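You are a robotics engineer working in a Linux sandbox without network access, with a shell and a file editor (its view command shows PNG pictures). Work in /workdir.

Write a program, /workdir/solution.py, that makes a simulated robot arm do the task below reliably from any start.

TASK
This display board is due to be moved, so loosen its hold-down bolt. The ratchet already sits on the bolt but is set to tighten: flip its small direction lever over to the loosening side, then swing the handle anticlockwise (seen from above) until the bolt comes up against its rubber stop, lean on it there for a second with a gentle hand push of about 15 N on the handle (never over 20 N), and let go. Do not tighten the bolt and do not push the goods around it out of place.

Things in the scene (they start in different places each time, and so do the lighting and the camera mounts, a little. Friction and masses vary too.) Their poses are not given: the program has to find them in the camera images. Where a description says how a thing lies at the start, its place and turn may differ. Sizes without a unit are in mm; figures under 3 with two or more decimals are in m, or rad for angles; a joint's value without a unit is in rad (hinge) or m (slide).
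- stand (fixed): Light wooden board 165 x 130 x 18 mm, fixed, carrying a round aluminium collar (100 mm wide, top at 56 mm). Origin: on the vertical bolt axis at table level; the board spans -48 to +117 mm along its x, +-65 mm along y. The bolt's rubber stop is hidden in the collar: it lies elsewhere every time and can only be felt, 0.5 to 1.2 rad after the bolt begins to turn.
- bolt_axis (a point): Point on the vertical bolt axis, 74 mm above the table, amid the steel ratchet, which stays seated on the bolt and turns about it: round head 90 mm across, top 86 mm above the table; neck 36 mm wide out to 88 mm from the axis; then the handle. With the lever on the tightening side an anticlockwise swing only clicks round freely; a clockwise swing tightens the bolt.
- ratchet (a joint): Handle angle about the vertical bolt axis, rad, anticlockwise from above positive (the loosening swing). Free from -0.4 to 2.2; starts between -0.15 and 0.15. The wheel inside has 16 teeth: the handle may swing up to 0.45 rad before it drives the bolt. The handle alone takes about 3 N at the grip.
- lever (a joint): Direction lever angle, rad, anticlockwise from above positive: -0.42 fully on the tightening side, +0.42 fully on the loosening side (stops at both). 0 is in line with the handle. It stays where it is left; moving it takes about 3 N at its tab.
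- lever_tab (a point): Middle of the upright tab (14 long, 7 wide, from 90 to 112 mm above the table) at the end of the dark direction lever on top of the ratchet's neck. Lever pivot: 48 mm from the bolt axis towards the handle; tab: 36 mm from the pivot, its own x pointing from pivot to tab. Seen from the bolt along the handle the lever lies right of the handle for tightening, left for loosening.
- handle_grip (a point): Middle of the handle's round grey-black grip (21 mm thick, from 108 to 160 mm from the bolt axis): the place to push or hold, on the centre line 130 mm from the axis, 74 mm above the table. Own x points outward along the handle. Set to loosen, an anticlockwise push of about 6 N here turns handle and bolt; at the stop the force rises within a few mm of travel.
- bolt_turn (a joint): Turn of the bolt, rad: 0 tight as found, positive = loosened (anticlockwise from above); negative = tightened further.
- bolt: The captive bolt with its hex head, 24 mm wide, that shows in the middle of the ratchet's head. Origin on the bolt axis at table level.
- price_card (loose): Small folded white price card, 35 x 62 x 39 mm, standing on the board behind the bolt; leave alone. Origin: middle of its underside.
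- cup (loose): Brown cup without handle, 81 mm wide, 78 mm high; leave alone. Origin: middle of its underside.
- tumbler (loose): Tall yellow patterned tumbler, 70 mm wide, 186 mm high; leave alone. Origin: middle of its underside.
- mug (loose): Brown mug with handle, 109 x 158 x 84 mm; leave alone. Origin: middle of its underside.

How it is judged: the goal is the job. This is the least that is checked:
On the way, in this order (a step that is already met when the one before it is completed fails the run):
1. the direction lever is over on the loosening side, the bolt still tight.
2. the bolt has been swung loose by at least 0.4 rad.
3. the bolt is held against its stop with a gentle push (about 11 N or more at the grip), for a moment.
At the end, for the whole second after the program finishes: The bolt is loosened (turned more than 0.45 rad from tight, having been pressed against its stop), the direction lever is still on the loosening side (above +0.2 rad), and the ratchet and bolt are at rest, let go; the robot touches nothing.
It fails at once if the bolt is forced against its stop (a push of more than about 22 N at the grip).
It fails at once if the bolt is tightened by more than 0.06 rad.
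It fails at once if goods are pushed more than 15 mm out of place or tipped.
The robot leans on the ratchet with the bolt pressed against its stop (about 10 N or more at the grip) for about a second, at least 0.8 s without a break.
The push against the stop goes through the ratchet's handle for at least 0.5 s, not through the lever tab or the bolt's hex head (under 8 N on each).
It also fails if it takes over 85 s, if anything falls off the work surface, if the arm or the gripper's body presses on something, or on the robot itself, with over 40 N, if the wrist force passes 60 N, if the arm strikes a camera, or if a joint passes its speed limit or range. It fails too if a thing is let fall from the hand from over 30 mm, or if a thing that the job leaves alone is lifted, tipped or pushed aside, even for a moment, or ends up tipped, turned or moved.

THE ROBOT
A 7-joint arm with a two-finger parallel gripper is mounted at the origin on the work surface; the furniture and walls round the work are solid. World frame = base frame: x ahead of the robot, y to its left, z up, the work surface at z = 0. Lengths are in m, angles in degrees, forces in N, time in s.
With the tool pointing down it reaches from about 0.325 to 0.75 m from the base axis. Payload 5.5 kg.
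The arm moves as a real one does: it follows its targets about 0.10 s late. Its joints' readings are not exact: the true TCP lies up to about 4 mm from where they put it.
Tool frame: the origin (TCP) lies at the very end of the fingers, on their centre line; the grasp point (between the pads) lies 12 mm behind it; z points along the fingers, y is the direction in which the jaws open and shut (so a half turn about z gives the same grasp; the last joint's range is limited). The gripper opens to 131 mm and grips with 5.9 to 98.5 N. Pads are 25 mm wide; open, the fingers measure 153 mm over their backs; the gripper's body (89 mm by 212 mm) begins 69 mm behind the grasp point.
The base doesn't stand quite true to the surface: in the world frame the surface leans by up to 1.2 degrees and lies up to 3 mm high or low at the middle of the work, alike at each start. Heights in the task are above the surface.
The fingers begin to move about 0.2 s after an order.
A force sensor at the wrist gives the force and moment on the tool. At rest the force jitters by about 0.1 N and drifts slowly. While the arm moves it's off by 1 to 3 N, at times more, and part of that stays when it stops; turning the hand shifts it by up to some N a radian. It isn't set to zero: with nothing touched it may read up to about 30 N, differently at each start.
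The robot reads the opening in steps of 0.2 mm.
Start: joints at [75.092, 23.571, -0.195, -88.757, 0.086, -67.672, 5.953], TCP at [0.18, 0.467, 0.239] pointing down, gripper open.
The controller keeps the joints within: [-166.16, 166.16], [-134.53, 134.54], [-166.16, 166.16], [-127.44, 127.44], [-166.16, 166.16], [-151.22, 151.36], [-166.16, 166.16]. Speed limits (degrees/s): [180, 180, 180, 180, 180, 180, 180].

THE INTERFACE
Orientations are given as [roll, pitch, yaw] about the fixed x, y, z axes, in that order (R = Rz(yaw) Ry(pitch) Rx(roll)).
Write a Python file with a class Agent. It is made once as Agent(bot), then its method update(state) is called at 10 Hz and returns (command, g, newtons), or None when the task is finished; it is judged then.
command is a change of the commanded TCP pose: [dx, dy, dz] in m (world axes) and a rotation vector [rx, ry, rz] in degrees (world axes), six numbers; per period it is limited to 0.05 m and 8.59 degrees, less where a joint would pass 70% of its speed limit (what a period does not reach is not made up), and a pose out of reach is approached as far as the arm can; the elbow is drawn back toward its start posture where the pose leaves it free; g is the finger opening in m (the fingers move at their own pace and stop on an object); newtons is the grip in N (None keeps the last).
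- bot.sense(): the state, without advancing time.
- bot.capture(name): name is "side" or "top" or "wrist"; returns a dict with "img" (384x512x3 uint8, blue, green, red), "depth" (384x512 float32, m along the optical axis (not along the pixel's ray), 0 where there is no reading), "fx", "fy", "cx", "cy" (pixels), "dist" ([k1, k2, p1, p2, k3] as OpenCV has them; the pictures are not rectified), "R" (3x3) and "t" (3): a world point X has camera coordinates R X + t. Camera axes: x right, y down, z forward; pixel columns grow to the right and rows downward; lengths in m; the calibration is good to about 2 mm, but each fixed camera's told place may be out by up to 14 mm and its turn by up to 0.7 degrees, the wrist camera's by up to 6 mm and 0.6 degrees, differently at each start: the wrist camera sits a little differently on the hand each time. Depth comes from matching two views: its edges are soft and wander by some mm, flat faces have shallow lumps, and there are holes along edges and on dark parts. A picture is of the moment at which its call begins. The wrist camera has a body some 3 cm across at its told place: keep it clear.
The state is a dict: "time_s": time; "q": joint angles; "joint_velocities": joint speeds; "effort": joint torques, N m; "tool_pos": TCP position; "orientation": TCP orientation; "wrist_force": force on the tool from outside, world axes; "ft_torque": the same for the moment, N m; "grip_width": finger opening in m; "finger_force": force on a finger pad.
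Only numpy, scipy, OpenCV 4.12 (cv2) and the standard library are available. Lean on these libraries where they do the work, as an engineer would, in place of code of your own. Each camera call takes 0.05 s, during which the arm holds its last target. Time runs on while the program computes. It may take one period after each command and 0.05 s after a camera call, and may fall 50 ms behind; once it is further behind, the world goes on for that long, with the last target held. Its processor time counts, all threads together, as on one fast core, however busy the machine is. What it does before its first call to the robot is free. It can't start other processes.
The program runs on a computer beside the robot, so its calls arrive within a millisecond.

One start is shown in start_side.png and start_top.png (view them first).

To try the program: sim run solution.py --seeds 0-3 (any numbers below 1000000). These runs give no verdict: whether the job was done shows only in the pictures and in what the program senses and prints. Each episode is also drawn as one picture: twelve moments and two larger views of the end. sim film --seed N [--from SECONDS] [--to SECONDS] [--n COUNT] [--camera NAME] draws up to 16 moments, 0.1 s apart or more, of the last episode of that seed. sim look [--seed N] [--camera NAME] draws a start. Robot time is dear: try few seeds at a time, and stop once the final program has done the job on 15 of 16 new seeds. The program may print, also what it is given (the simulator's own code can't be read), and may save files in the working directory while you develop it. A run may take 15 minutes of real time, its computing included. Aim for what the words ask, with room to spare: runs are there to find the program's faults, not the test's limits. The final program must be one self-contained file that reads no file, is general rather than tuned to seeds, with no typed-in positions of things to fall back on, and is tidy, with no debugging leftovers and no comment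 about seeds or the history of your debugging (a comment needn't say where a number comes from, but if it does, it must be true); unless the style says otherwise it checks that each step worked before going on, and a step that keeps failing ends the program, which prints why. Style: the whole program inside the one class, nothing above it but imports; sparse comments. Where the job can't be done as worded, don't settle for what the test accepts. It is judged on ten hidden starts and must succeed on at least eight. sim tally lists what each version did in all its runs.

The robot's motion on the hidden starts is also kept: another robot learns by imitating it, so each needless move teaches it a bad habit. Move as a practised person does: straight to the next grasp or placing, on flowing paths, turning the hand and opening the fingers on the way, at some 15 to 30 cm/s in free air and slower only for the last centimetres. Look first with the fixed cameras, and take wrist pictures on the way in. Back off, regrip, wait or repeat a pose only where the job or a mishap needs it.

View /workdir/start_side.png

View /workdir/start_top.png

```bash
cd /workdir; ls -la; sim --help; sim run --help; sim look --help; sim film --help; nproc; python3 -c "import matplotlib; print(1)"
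```

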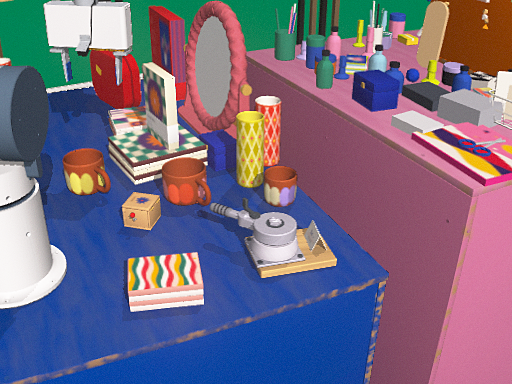

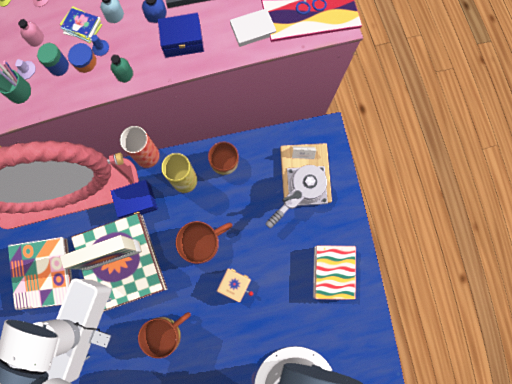

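```text
total 692
drwxr-xr-x  3 agent agent   4096 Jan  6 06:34 .
drwxr-xr-x 23 root  root    4096 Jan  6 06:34 ..
drwxr-xr-x  2 agent agent   4096 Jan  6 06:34 pics
-rw-r--r--  1 agent agent 365524 Jan  1  1970 start_side.png
-rw-r--r--  1 agent agent 325984 Jan  1  1970 start_top.png
usage: sim [-h] {run,look,film,tally} ...

positional arguments:
  {run,look,film,tally}

options:
  -h, --help            show this help message and exit
usage: sim run [-h] [--seeds SEEDS] [--film] program

positional arguments:
  program

options:
  -h, --help     show this help message and exit
  --seeds SEEDS
  --film
usage: sim look [-h] [--seed SEED] [--camera CAMERA]

options:
  -h, --help       show this help message and exit
  --seed SEED
  --camera CAMERA
usage: sim film [-h] [--seed SEED] [--from START] [--to STOP] [--n N]
                [--camera CAMERA]

options:
  -h, --help       show this help message and exit
  --seed SEED
  --from START
  --to STOP
  --n N
  --camera CAMERA
4
Traceback (most recent call last):
  File "<string>", line 1, in <module>
    import matplotlib; print(1)
    ^^^^^^^^^^^^^^^^^
ModuleNotFoundError: No module named 'matplotlib'
```

```bash
cd /workdir; mkdir -p d; cat > cap.py <<'E'
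import numpy as np, pickle, time, os
class Agent:
    def __init__(s, bot):
        s.bot=bot
    def update(s, st):
        d={n:s.bot.capture(n) for n in ("side","top","wrist")}
        d['st']=st
        k=len(os.listdir('d'))
        pickle.dump(d,open(f'd/c{k}.pkl','wb'))
        print(k,st)
        for n in ("side","top","wrist"):
            c=d[n]; print(n,c['fx'],c['fy'],c['cx'],c['cy'],c['dist'],-np.array(c['R']).T@c['t'],np.array(c['R']).round(3).tolist())
        return None
E
sim run cap.py --seeds 0-7; ls d pics
```

```text
seed 0: ran (1.45 s)
  peaks (forces smoothed over 0.04 s; joint_speed as a share of its limit): {'wrist_N': 0.13, 'joint_speed': 0.0}
  printed:
    2 {'time_s': 0.0, 'q': array([ 75.08442828,  23.5762033 ,  -0.12880323, -88.7650855 ,
             0.15435226, -67.672899  ,   5.95307016]), 'joint_velocities': array([-0.02206422, -0.04911075, -0.01640429,  0.03178575,  0.02987889,
            0.08021826,  0.00328713]), 'effort': array([ 8.85387076e-01, -8.35976764e+01, -4.41758398e+00,  3.00342334e+01,
           -1.82386818e+00,  2.00678701e-02,  9.10346604e-03]), 'tool_pos': array([0.17886203, 0.46684232, 0.23825808]), 'orientation': array([-1.79910711e+02,  2.35424799e-02,  6.89546631e+01]), 'wrist_force': array([  3.85076861,   7.46286332, -12.50423065]), 'ft_torque': array([ 0.17715661, -0.22950782, -0.0835411 ]), 'finger_force': 0.0, 'grip_width': 0.131216}
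    side 584.7100489472407 584.7100489472407 250.9924148323812 184.657833862639 [-0.14155111  0.          0.          0.          0.        ] [ 0.24871986 -0.99590115  0.7268584 ] [[0.976, -0.218, -0.01], [-0.115, -0.479, -0.87], [0.185, 0.851, -0.492]]
    top 512.1110953010989 512.1110953010989 251.89668479721763 190.7456803167329 [-0.23120323  0.          0.          0.          0.        ] [0.30611134 0.1532533  1.38458277] [[-0.003, -1.0, 0.009], [-0.987, 0.002, -0.159], [0.159, -0.009, -0.987]]
    wrist 388.46982033004593 388.46982033004593 251.67995010582004 188.1352245874185 [-0.04929789  0.          0.          0.          0.        ] [0.18947098 0.5464865  0.42072643] [[0.933, -0.36, -0.001], [-0.348, -0.901, 0.26], [-0.094, -0.242, -0.966]]
seed 1: ran (1.45 s)
  peaks (forces smoothed over 0.04 s; joint_speed as a share of its limit): {'wrist_N': 0.13, 'joint_speed': 0.0}
  printed:
    3 {'time_s': 0.0, 'q': array([ 75.08455613,  23.57632046,  -0.12898152, -88.76521276,
             0.15438837, -67.67256085,   5.95281746]), 'joint_velocities': array([-0.01633628, -0.03456384,  0.05832777,  0.06567194,  0.03479579,
            0.0504858 ,  0.0145092 ]), 'effort': array([ 8.86621740e-01, -8.35884894e+01, -4.41316742e+00,  3.00451696e+01,
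           -1.81568445e+00,  2.35963509e-02,  8.95962114e-03]), 'tool_pos': array([0.17886239, 0.46684273, 0.23825652]), 'orientation': array([-1.79910740e+02,  2.34446752e-02,  6.89548659e+01]), 'wrist_force': array([ 1.12838624, -7.07058406, -3.22319831]), 'ft_torque': array([-0.07632338,  0.02249553, -0.0857063 ]), 'finger_force': 0.0, 'grip_width': 0.131216}
    side 584.7100489472407 584.7100489472407 250.9924148323812 184.657833862639 [-0.14155111  0.          0.          0.          0.        ] [ 0.2661477  -0.99156206  0.75126497] [[0.979, -0.204, 0.005], [-0.103, -0.514, -0.852], [0.176, 0.833, -0.524]]
    top 512.1110953010989 512.1110953010989 251.89668479721763 190.7456803167329 [-0.23120323  0.          0.          0.          0.        ] [0.29616262 0.14550231 1.3736479 ] [[-0.019, -1.0, 0.006], [-0.991, 0.018, -0.136], [0.136, -0.009, -0.991]]
    wrist 388.46982033004593 388.46982033004593 251.67995010582004 188.1352245874185 [-0.04929789  0.          0.          0.          0.        ] [0.18947296 0.54648555 0.42073063] [[0.933, -0.36, -0.001], [-0.348, -0.901, 0.26], [-0.094, -0.242, -0.966]]
seed 2: ran (1.45 s)
  peaks (forces smoothed over 0.04 s; joint_speed as a share of its limit): {'wrist_N': 0.13, 'joint_speed': 0.0}
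  printed:
    0 {'time_s': 0.0, 'q': array([ 75.0847282 ,  23.57632483,  -0.1288993 , -88.76509743,
             0.15424928, -67.67245828,   5.95290266]), 'joint_velocities': array([ 0.04152372, -0.01893537,  0.03950991,  0.00322937,  0.02996035,
            0.03049931,  0.00240105]), 'effort': array([ 8.85221337e-01, -8.35969221e+01, -4.42689823e+00,  3.00341332e+01,
           -1.82135128e+00,  2.06913838e-02, -8.33809301e-04]), 'tool_pos': array([0.17886164, 0.46684518, 0.2382572 ]), 'orientation': array([-1.79910813e+02,  2.32225336e-02,  6.89550809e+01]), 'wrist_force': array([ -0.28736052,  -2.73049306, -10.71908817]), 'ft_torque': array([ 0.09716545,  0.14712751, -0.04085155]), 'finger_force': 0.0, 'grip_width': 0.131216}
    side 584.7100489472407 584.7100489472407 250.9924148323812 184.657833862639 [-0.14155111  0.          0.          0.          0.        ] [ 0.27349348 -0.9917117   0.74788182] [[0.978, -0.206, 0.005], [-0.096, -0.476, -0.874], [0.183, 0.855, -0.485]]
    top 512.1110953010989 512.1110953010989 251.89668479721763 190.7456803167329 [-0.23120323  0.          0.          0.          0.        ] [0.28885998 0.13443061 1.41142856] [[-0.03, -1.0, -0.002], [-0.987, 0.03, -0.159], [0.159, -0.003, -0.987]]
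    wrist 388.46982033004593 388.46982033004593 251.67995010582004 188.1352245874185 [-0.04929789  0.          0.          0.          0.        ] [0.18947491 0.5464804  0.42073602] [[0.933, -0.36, -0.001], [-0.348, -0.901, 0.26], [-0.094, -0.242, -0.966]]
seed 3: ran (1.45 s)
  peaks (forces smoothed over 0.04 s; joint_speed as a share of its limit): {'wrist_N': 0.13, 'joint_speed': 0.0}
  printed:
    1 {'time_s': 0.0, 'q': array([ 75.08460421,  23.57630183,  -0.12902699, -88.76511195,
             0.15456044, -67.67262821,   5.95294298]), 'joint_velocities': array([ 0.02107737, -0.01120464,  0.00830586,  0.01234945,  0.01098311,
           -0.00307999, -0.00270706]), 'effort': array([ 8.94548614e-01, -8.35929989e+01, -4.42210176e+00,  3.00257431e+01,
           -1.82159013e+00,  2.60237934e-02,  1.08770032e-02]), 'tool_pos': array([0.17886142, 0.46684334, 0.2382571 ]), 'orientation': array([-1.79910594e+02,  2.34077662e-02,  6.89546816e+01]), 'wrist_force': array([ 3.50914133, -0.03622316,  0.28451738]), 'ft_torque': array([ 0.00015957, -0.04791675, -0.02759663]), 'finger_force': 0.0, 'grip_width': 0.131216}
    side 584.7100489472407 584.7100489472407 250.9924148323812 184.657833862639 [-0.14155111  0.          0.          0.          0.        ] [ 0.24786389 -0.99061182  0.7455685 ] [[0.978, -0.203, 0.046], [-0.065, -0.506, -0.86], [0.198, 0.838, -0.509]]
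    top 512.1110953010989 512.1110953010989 251.89668479721763 190.7456803167329 [-0.23120323  0.          0.          0.          0.        ] [0.30328296 0.13445341 1.40488092] [[-0.012, -1.0, 0.007], [-0.99, 0.011, -0.143], [0.143, -0.009, -0.99]]
    wrist 388.46982033004593 388.46982033004593 251.67995010582004 188.1352245874185 [-0.04929789  0.          0.          0.          0.        ] [0.18947183 0.5464839  0.42072896] [[0.933, -0.36, -0.001], [-0.348, -0.901, 0.26], [-0.094, -0.242, -0.966]]
seed 4: ran (1.45 s)
  peaks (forces smoothed over 0.04 s; joint_speed as a share of its limit): {'wrist_N': 0.13, 'joint_speed': 0.0}
  printed:
    5 {'time_s': 0.0, 'q': array([ 75.08458626,  23.57632584,  -0.1289354 , -88.76500944,
             0.15441504, -67.67263692,   5.95266555]), 'joint_velocities': array([ 0.00578085, -0.05028271, -0.00194684,  0.04102379,  0.02600611,
            0.01290687, -0.00280862]), 'effort': array([ 8.88518279e-01, -8.36043572e+01, -4.42545901e+00,  3.00358180e+01,
           -1.82576944e+00,  3.27859826e-02, -3.05937733e-03]), 'tool_pos': array([0.17886196, 0.46684435, 0.23825753]), 'orientation': array([-1.79910684e+02,  2.33278044e-02,  6.89550804e+01]), 'wrist_force': array([-8.70838428, -0.70823559, -2.6457184 ]), 'ft_torque': array([ 0.01282768,  0.26926204, -0.09177188]), 'finger_force': 0.0, 'grip_width': 0.131216}
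    side 584.7100489472407 584.7100489472407 250.9924148323812 184.657833862639 [-0.14155111  0.          0.          0.          0.        ] [ 0.25478426 -0.9930409   0.75188463] [[0.979, -0.204, 0.031], [-0.076, -0.497, -0.864], [0.191, 0.843, -0.502]]
    top 512.1110953010989 512.1110953010989 251.89668479721763 190.7456803167329 [-0.23120323  0.          0.          0.          0.        ] [0.3000999  0.14249697 1.36683149] [[-0.038, -0.999, 0.01], [-0.986, 0.036, -0.162], [0.161, -0.016, -0.987]]
    wrist 388.46982033004593 388.46982033004593 251.67995010582004 188.1352245874185 [-0.04929789  0.          0.          0.          0.        ] [0.18947332 0.54648728 0.42073078] [[0.933, -0.36, -0.001], [-0.348, -0.901, 0.26], [-0.094, -0.242, -0.966]]
seed 5: ran (1.45 s)
  peaks (forces smoothed over 0.04 s; joint_speed as a share of its limit): {'wrist_N': 0.13, 'joint_speed': 0.0}
  printed:
    4 {'time_s': 0.0, 'q': array([ 75.08461384,  23.57619028,  -0.12896864, -88.76530691,
             0.15443933, -67.67279756,   5.95262683]), 'joint_velocities': array([-0.0021064 , -0.06761007,  0.02794723,  0.03117513,  0.02824888,
           -0.02864951, -0.02551904]), 'effort': array([ 8.92350186e-01, -8.36065886e+01, -4.41703891e+00,  3.00215143e+01,
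           -1.82742727e+00,  1.84097884e-02,  1.28525729e-02]), 'tool_pos': array([0.17886094, 0.46684094, 0.23825704]), 'orientation': array([-1.79910708e+02,  2.36494911e-02,  6.89551070e+01]), 'wrist_force': array([ 1.73340737, -8.78715595, -1.70887964]), 'ft_torque': array([-0.52365376, -0.17290275,  0.36660613]), 'finger_force': 0.0, 'grip_width': 0.131216}
    side 584.7100489472407 584.7100489472407 250.9924148323812 184.657833862639 [-0.14155111  0.          0.          0.          0.        ] [ 0.27285136 -1.00261098  0.74176857] [[0.983, -0.184, -0.001], [-0.091, -0.481, -0.872], [0.16, 0.857, -0.489]]
    top 512.1110953010989 512.1110953010989 251.89668479721763 190.7456803167329 [-0.23120323  0.          0.          0.          0.        ] [0.2765319  0.14146933 1.39883607] [[-0.025, -1.0, 0.008], [-0.985, 0.023, -0.169], [0.168, -0.012, -0.986]]
    wrist 388.46982033004593 388.46982033004593 251.67995010582004 188.1352245874185 [-0.04929789  0.          0.          0.          0.        ] [0.18947353 0.54648069 0.42073327] [[0.933, -0.36, -0.001], [-0.348, -0.901, 0.26], [-0.094, -0.242, -0.966]]
seed 6: ran (1.45 s)
  peaks (forces smoothed over 0.04 s; joint_speed as a share of its limit): {'wrist_N': 0.13, 'joint_speed': 0.0}
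  printed:
    6 {'time_s': 0.0, 'q': array([ 75.0844168 ,  23.57616928,  -0.12897326, -88.7651668 ,
             0.1542068 , -67.67248035,   5.95284802]), 'joint_velocities': array([ 0.01968832, -0.05334913,  0.00353614,  0.04392111,  0.01895554,
            0.01051373,  0.00090086]), 'effort': array([ 8.96309366e-01, -8.35889654e+01, -4.41719190e+00,  3.00358815e+01,
           -1.83148681e+00,  2.54005566e-02,  2.54538373e-03]), 'tool_pos': array([0.1788649 , 0.46684335, 0.23825829]), 'orientation': array([-1.79910874e+02,  2.31514684e-02,  6.89547724e+01]), 'wrist_force': array([-3.92107425,  9.91162902,  1.10844433]), 'ft_torque': array([0.26334022, 0.09742019, 0.06085896]), 'finger_force': 0.0, 'grip_width': 0.131216}
    side 584.7100489472407 584.7100489472407 250.9924148323812 184.657833862639 [-0.14155111  0.          0.          0.          0.        ] [ 0.24781053 -0.99322911  0.75734936] [[0.978, -0.206, 0.028], [-0.08, -0.494, -0.866], [0.192, 0.844, -0.5]]
    top 512.1110953010989 512.1110953010989 251.89668479721763 190.7456803167329 [-0.23120323  0.          0.          0.          0.        ] [0.28067004 0.1247922  1.40564506] [[0.027, -1.0, 0.01], [-0.988, -0.028, -0.155], [0.155, -0.006, -0.988]]
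    wrist 388.46982033004593 388.46982033004593 251.67995010582004 188.1352245874185 [-0.04929789  0.          0.          0.          0.        ] [0.18947252 0.5464852  0.42072989] [[0.933, -0.36, -0.001], [-0.348, -0.901, 0.26], [-0.094, -0.242, -0.966]]
seed 7: ran (1.45 s)
  peaks (forces smoothed over 0.04 s; joint_speed as a share of its limit): {'wrist_N': 0.13, 'joint_speed': 0.0}
  printed:
    7 {'time_s': 0.0, 'q': array([ 75.08446364,  23.5763302 ,  -0.1290005 , -88.76535601,
             0.15441607, -67.67275616,   5.9528413 ]), 'joint_velocities': array([ 0.01887923, -0.02945001,  0.04818045,  0.00933699,  0.02541736,
            0.03607754, -0.01747699]), 'effort': array([ 9.04238044e-01, -8.36032924e+01, -4.43247143e+00,  3.00443832e+01,
           -1.82644493e+00,  1.01908269e-02,  9.77869669e-03]), 'tool_pos': array([0.17886244, 0.46683985, 0.23825562]), 'orientation': array([-1.79910758e+02,  2.37929871e-02,  6.89547218e+01]), 'wrist_force': array([ 2.07921237, -6.96475385,  0.77855439]), 'ft_torque': array([-0.15224737, -0.04209096,  0.01020561]), 'finger_force': 0.0, 'grip_width': 0.131216}
    side 584.7100489472407 584.7100489472407 250.9924148323812 184.657833862639 [-0.14155111  0.          0.          0.          0.        ] [ 0.2485739  -1.01046657  0.72610185] [[0.982, -0.187, 0.035], [-0.06, -0.478, -0.876], [0.181, 0.858, -0.48]]
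    top 512.1110953010989 512.1110953010989 251.89668479721763 190.7456803167329 [-0.23120323  0.          0.          0.          0.        ] [0.29549047 0.15019088 1.37239519] [[-0.013, -0.999, 0.033], [-0.989, 0.008, -0.15], [0.15, -0.034, -0.988]]
    wrist 388.46982033004593 388.46982033004593 251.67995010582004 188.1352245874185 [-0.04929789  0.          0.          0.          0.        ] [0.18947436 0.54648604 0.42073319] [[0.933, -0.36, -0.001], [-0.348, -0.901, 0.26], [-0.094, -0.242, -0.966]]
8 run
d:
c0.pkl
c1.pkl
c2.pkl
c3.pkl
c4.pkl
c5.pkl
c6.pkl
c7.pkl

pics:
```

```bash
cd /workdir; cat > v.py <<'E'
import numpy as np, pickle, cv2
def cloud(c):
    v,u=np.mgrid[:384,:512]
    K=np.array([[c['fx'],0,c['cx']],[0,c['fy'],c['cy']],[0,0,1]])
    n=cv2.undistortPointsIter(np.stack([u,v],-1).reshape(-1,1,2).astype(np.float32),K,np.array(c['dist']),None,None,(3,20,1e-6)).reshape(384,512,2)
    P=np.dstack([n,np.ones((384,512))])*c['depth'][...,None]
    return (P-c['t'])@np.array(c['R'])
if __name__=='__main__':
  D=[pickle.load(open(f'd/c{k}.pkl','rb')) for k in range(8)]
  for n in ('top','side'):
    cv2.imwrite(f'{n}s.png',np.vstack([np.hstack([d[n]['img'] for d in D[i:i+3]+D[:1]][:3]) for i in (0,3,6)]))
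  o=[]
  for d in D[:3]:
    r=[]
    for n in ('top','side'):
      z=cloud(d[n])[...,2]; im=cv2.applyColorMap(np.clip((z+.01)/.15*255,0,255).astype(np.uint8),cv2.COLORMAP_TURBO); im[d[n]['depth']==0]=0; r.append(im)
    r.append(d['wrist']['img'])
    o.append(np.hstack(r))
  cv2.imwrite('z.png',np.vstack(o))
E
python3 v.py
```

View /workdir/tops.png

View /workdir/sides.png

View /workdir/z.png

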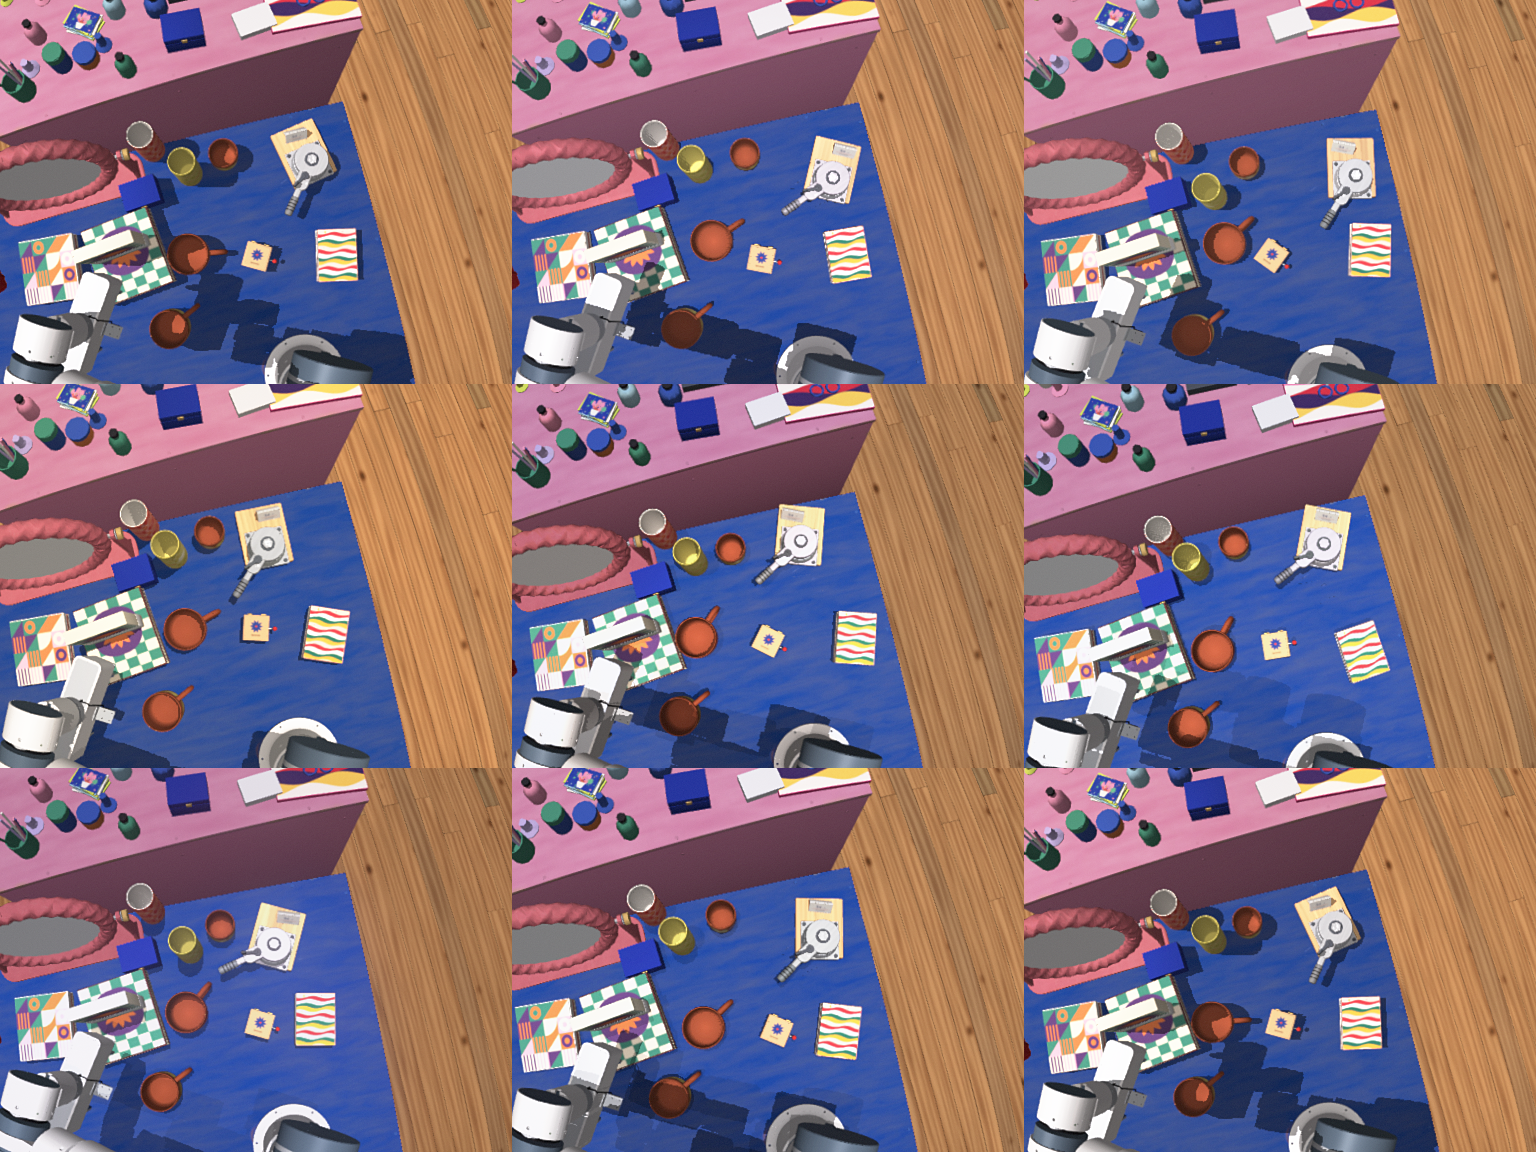

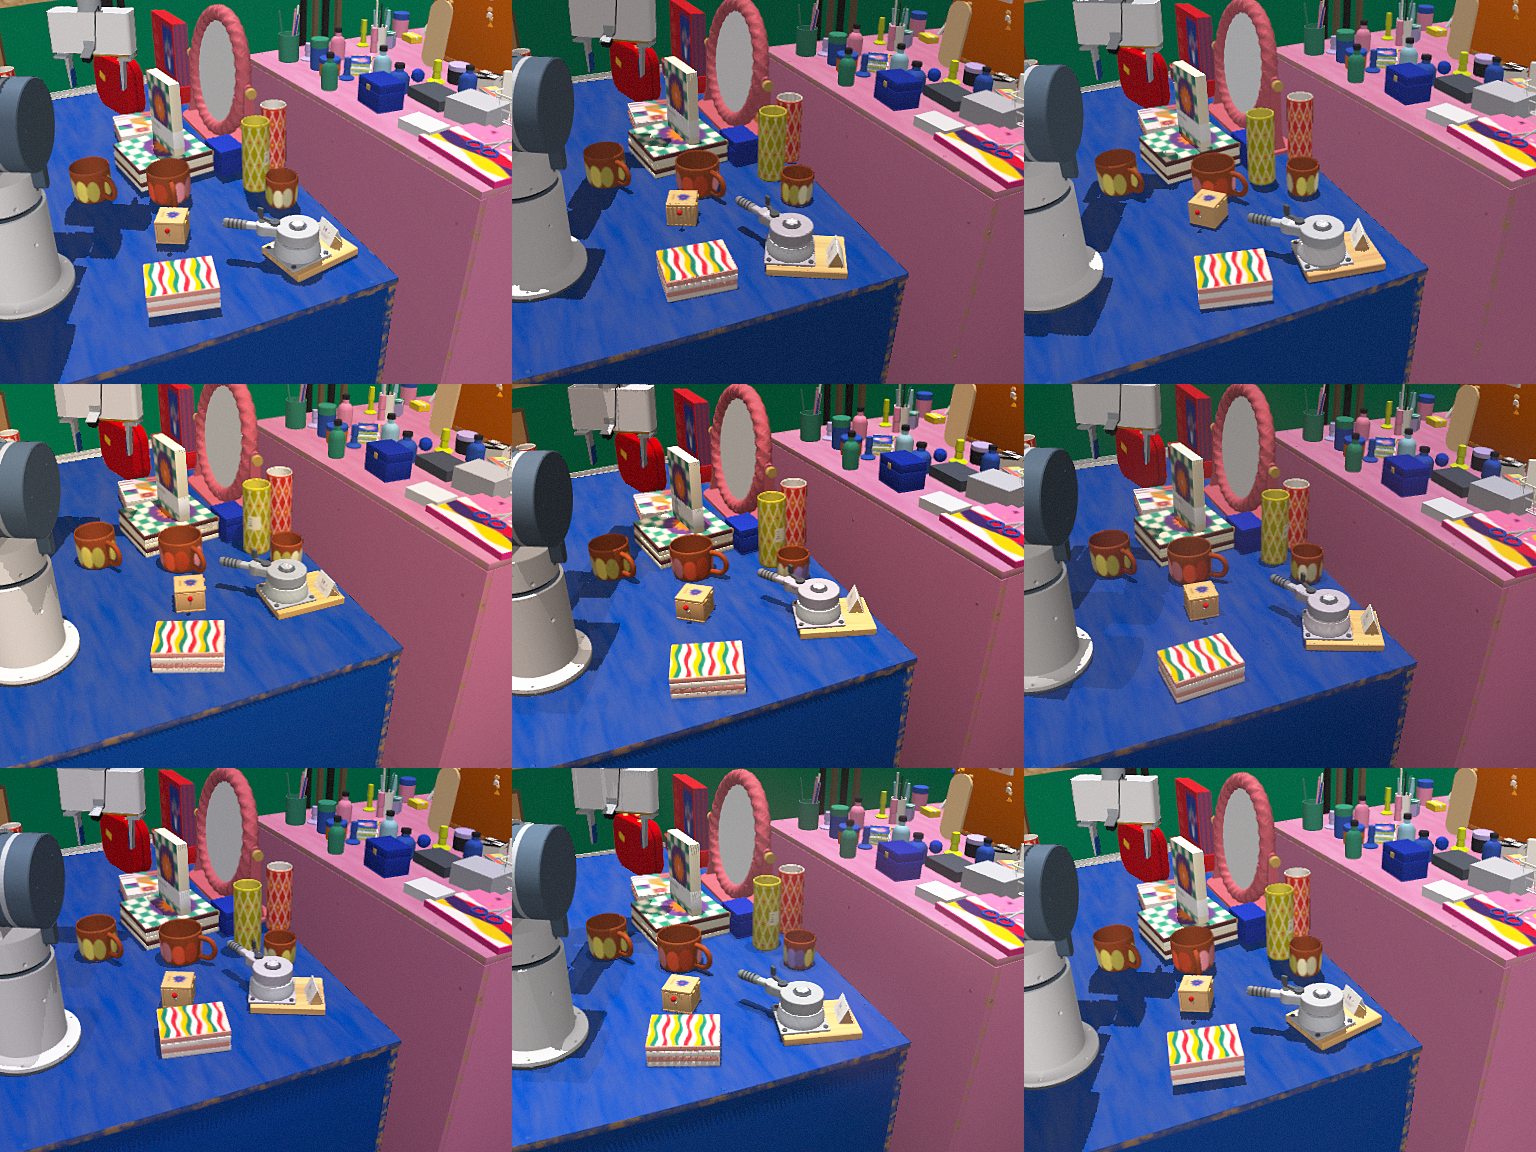

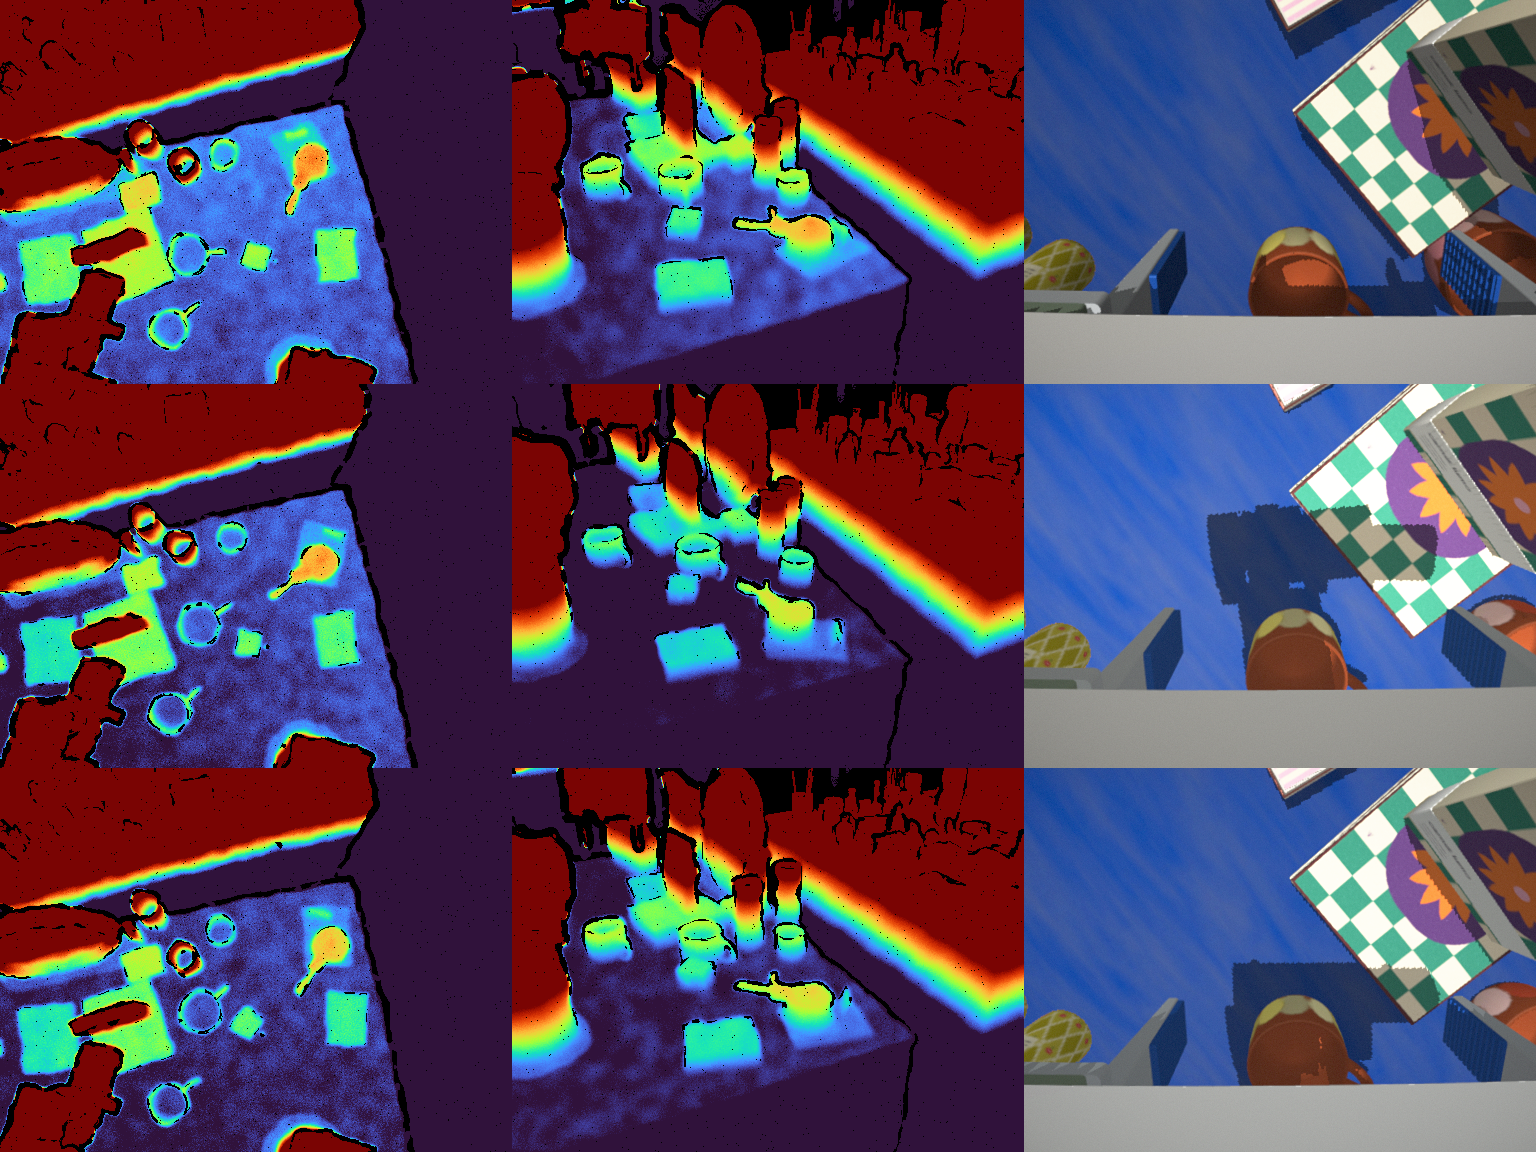

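```bash
cd /workdir; cat > v2.py <<'E'
from v import *
o=[]
for k in range(8):
  d=pickle.load(open(f'd/c{k}.pkl','rb'))
  P=cloud(d['top'])[d['top']['depth']>0]
  H=np.full((250,250),-.02)
  i=((0.9-P[:,0])/.004).astype(int); j=((0.7-P[:,1])/.004).astype(int)
  m=(i>=0)&(i<250)&(j>=0)&(j<250)
  np.maximum.at(H,(i[m],j[m]),P[m,2])
  im=cv2.resize(cv2.applyColorMap(np.clip((H+.02)/.32*255,0,255).astype(np.uint8),cv2.COLORMAP_TURBO),None,fx=2,fy=2,interpolation=0)
  for g in range(0,500,50):
    im[g,::3]=255; im[::3,g]=255
    cv2.putText(im,f'{.9-g*.002:.1f}',(0,g+10),0,.35,(255,255,255)); cv2.putText(im,f'{.7-g*.002:.1f}',(g,495),0,.35,(255,255,255))
  o.append(im)
o.append(o[0]*0)
cv2.imwrite('h.png',np.vstack([np.hstack(o[i:i+3]) for i in (0,3,6)]))
E
python3 v2.py
```

View /workdir/h.png

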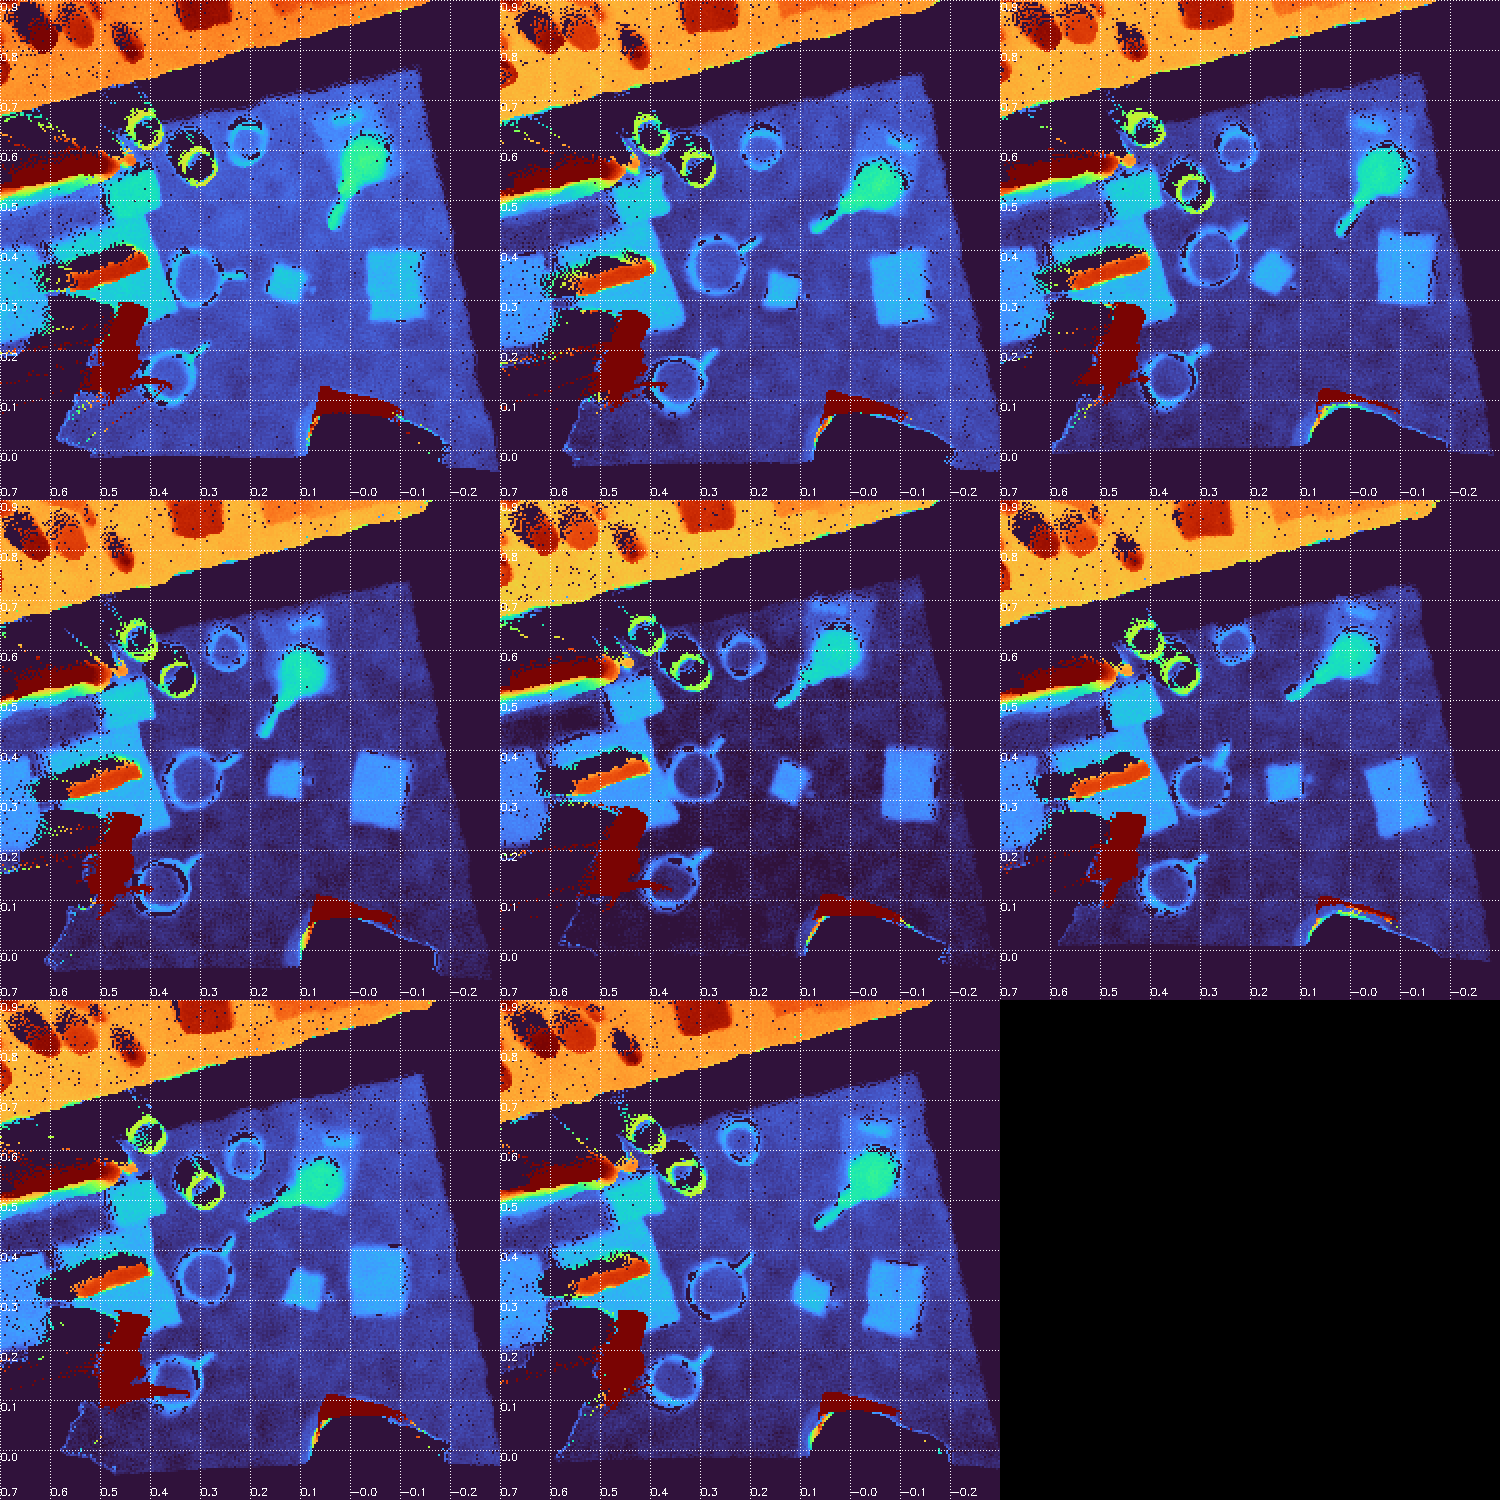

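```bash
cd /workdir; mkdir -p w; cat > probe.py <<'E'
import numpy as np, cv2, pickle, os, time
from scipy.spatial.transform import Rotation as Rot
from scipy import ndimage
class Agent:
    def __init__(s, bot):
        s.bot=bot; s.gen=s.run(); s.g=0.131; s.log=[]; s.tag=''
    def update(s, st):
        s.st=st; s.log.append((s.tag,st))
        return next(s.gen,None)
    def cloud(s,c):
        v,u=np.nonzero(c['depth']>0)
        K=np.array([[c['fx'],0,c['cx']],[0,c['fy'],c['cy']],[0,0,1]])
        n=cv2.undistortPoints(np.c_[u,v].astype(np.float32)[:,None],K,np.array(c['dist']))[:,0]
        return (np.c_[n,np.ones(len(n))]*c['depth'][v,u,None]-c['t'])@np.array(c['R'])
    def coarse(s,c):
        P=s.cloud(c); r=np.hypot(P[:,0],P[:,1]); P=P[(r>.15)&(r<.85)&(P[:,2]>-.04)]
        T=P[P[:,2]<.035][::8]; A=np.c_[T[:,:2],np.ones(len(T))]; k=np.ones(len(T),bool)
        for tol in (.015,.01,.006,.006):
            pl=np.linalg.lstsq(A[k],T[k,2],rcond=None)[0]; k=abs(A@pl-T[:,2])<tol
        h=P[:,2]-P[:,:2]@pl[:2]-pl[2]
        H=np.zeros((430,430),np.float32); ij=((P[:,:2]+.86)/.004).astype(int)
        np.maximum.at(H,(ij[:,0],ij[:,1]),h)
        M=cv2.morphologyEx(((H>.066)&(H<.12)).astype(np.uint8),cv2.MORPH_CLOSE,np.ones((3,3))).astype(np.float32)
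        rr=np.hypot(*np.mgrid[-18:19,-18:19])*.004
        a=rr<.043; b=(rr>.051)&(rr<.07)
        S=cv2.filter2D(M,-1,(a/a.sum()-b/b.sum()).astype(np.float32))
        best=[]
        th=np.radians(np.arange(0,360,2.)); R=np.arange(.06,.155,.005)
        for i,j in np.argwhere((S==ndimage.maximum_filter(S,9))&(S>.5)):
            def ray(off):
                x=np.outer(np.cos(th),R)-off*np.sin(th)[:,None]; y=np.outer(np.sin(th),R)+off*np.cos(th)[:,None]
                return ndimage.map_coordinates(M,[i+x/.004,j+y/.004],order=1).mean(1)
            sc=(ray(0)+ray(.006)+ray(-.006))/3-(ray(.03)+ray(-.03))/2
            best.append((S[i,j]+sc.max(),(np.array([i,j])+.5)*.004-.86,th[sc.argmax()]))
        best.sort(key=lambda b:-b[0]); print(pl,best)
        return best[0][1:]
    def step(s,p,yaw):
        c=np.r_[p-s.p,0,0,np.degrees(yaw-s.yaw)]; s.p,s.yaw=p,yaw
        return c,s.g,None
    def move(s,p,yaw,T):
        p0,y0=s.p,s.yaw; n=int(T*10)
        for i in range(1,n+1):
            u=i/n; u=u*u*(3-2*u); yield s.step(p0+(p-p0)*u,y0+(yaw-y0)*u)
    def wait(s,n):
        for i in range(n): yield s.step(s.p,s.yaw)
    def run(s):
        s.p=s.st['tool_pos'].copy(); s.yaw=np.radians(s.st['orientation'][2])
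        top=s.bot.capture('top'); t=time.process_time(); c,th=s.coarse(top); print(time.process_time()-t)
        caps=[]
        def cap(): caps.append((s.bot.capture('wrist'),s.st))
        cap()
        yield from s.wait(3)
        s.g=0
        u=lambda a:np.array([np.cos(a),np.sin(a)])
        s.tag='go'
        yield from s.move(np.array([.3,.25,.26]),s.yaw,1.5)
        yield from s.move(np.r_[c+.11*u(th),.2],th-np.pi,2)
        yield from s.wait(5); cap()
        yield from s.move(np.r_[c+.10*u(th),.15],th-np.pi,.7)
        yield from s.wait(5); cap()
        yield from s.move(np.r_[c+.13*u(th),.15],th-np.pi,.7)
        yield from s.wait(8)
        for rot in (0,1):
            s.tag=f'sw{rot}'
            a=th
            for v in [.04]*15+[.015]*40+[0]*10:
                a+=v; yield s.step(np.r_[c+.13*u(a),.15],s.yaw+v*rot)
            if not rot:
                s.tag='back'
                yield from s.move(np.r_[c+.13*u(th),.15],th-np.pi,1.2)
                yield from s.wait(8)
        pickle.dump(dict(top=top,caps=caps,log=s.log,c=c,th=th),open(f'w/p{int(c[0]*1000)}_{int(c[1]*1000)}.pkl','wb'))
E
python3 - <<'E'
import pickle,probe
for k in range(8):
    probe.Agent(None).coarse(pickle.load(open(f'd/c{k}.pkl','rb'))['top'])
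E
sim run probe.py --seeds 0-2; ls w pics
```

```text
[ 1.97225556e-02 -5.09515298e-05  9.12133449e-04] [(np.float32(1.7564299), array([ 0.578, -0.03 ]), np.float64(2.652900463031381)), (np.float32(1.3371098), array([0.51, 0.43]), np.float64(1.4311699866353502))]
[ 0.01242303 -0.01380728 -0.00239737] [(np.float32(1.6375469), array([ 0.526, -0.058]), np.float64(2.1642082724729685)), (np.float32(1.6256186), array([ 0.526, -0.054]), np.float64(2.199114857512855)), (np.float32(1.399997), array([0.502, 0.418]), np.float64(1.4311699866353502))]
[ 0.01587361 -0.00390127 -0.008756  ] [(np.float32(1.6535171), array([ 0.554, -0.066]), np.float64(2.5132741228718345)), (np.float32(1.399203), array([0.51, 0.43]), np.float64(1.3962634015954636))]
[ 0.0144353   0.00378834 -0.01368827] [(np.float32(1.6054676), array([0.554, 0.098]), np.float64(2.5830872929516078)), (np.float32(1.3426402), array([0.49 , 0.446]), np.float64(1.4311699866353502))]
[ 0.01630923 -0.00324977 -0.02007705] [(np.float32(1.7403729), array([0.594, 0.03 ]), np.float64(2.3387411976724017)), (np.float32(1.7228489), array([0.594, 0.026]), np.float64(2.3387411976724017)), (np.float32(1.3149565), array([0.494, 0.426]), np.float64(1.3264502315156905))]
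[ 0.01022641 -0.0049982  -0.01112075] [(np.float32(1.7887776), array([ 0.59 , -0.006]), np.float64(2.199114857512855)), (np.float32(1.2835175), array([0.49, 0.43]), np.float64(1.3962634015954636))]
[ 0.01862066 -0.0118693  -0.00708351] [(np.float32(1.6324372), array([0.53 , 0.066]), np.float64(2.059488517353309)), (np.float32(1.3847052), array([0.494, 0.426]), np.float64(1.361356816555577)), (np.float32(1.3475974), array([0.49 , 0.426]), np.float64(1.361356816555577))]
[ 0.02639968 -0.00397321 -0.0115998 ] [(np.float32(1.7041116), array([ 0.55 , -0.046]), np.float64(2.3387411976724017)), (np.float32(1.2042798), array([0.498, 0.426]), np.float64(1.361356816555577))]
seed 0: ran (23.5 s)
  peaks (forces smoothed over 0.04 s; joint_speed as a share of its limit): {'wrist_N': 1.55, 'joint_speed': 0.2}
  printed:
    [ 0.01482388 -0.00410154 -0.00847262] [(np.float32(1.6790218), array([ 0.558, -0.066]), np.float64(2.548180707911721)), (np.float32(1.3300047), array([0.51, 0.43]), np.float64(1.3962634015954636))]
    0.08578568799999997
seed 1: ran (23.5 s)
  peaks (forces smoothed over 0.04 s; joint_speed as a share of its limit): {'wrist_N': 1.55, 'joint_speed': 0.3}
  printed:
    [ 0.01479443  0.00392293 -0.01386895] [(np.float32(1.6273832), array([0.55 , 0.094]), np.float64(2.548180707911721)), (np.float32(1.2780262), array([0.49 , 0.446]), np.float64(1.4311699866353502))]
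    0.09323852799999999
seed 2: ran (23.5 s)
  peaks (forces smoothed over 0.04 s; joint_speed as a share of its limit): {'wrist_N': 1.55, 'joint_speed': 0.2}
  printed:
    [ 0.01923958 -0.00058072  0.00135046] [(np.float32(1.6568528), array([ 0.578, -0.026]), np.float64(2.652900463031381)), (np.float32(1.258789), array([0.506, 0.43 ]), np.float64(1.3962634015954636))]
    0.08960470300000006
seed 0 drawn, picture: /workdir/pics/film_11_0.png
seed 1 drawn, picture: /workdir/pics/film_11_1.png
seed 2 drawn, picture: /workdir/pics/film_11_2.png
3 run
pics:
film_11_0.png
film_11_1.png
film_11_2.png

w:
p549_94.pkl
p557_-65.pkl
p578_-26.pkl
```

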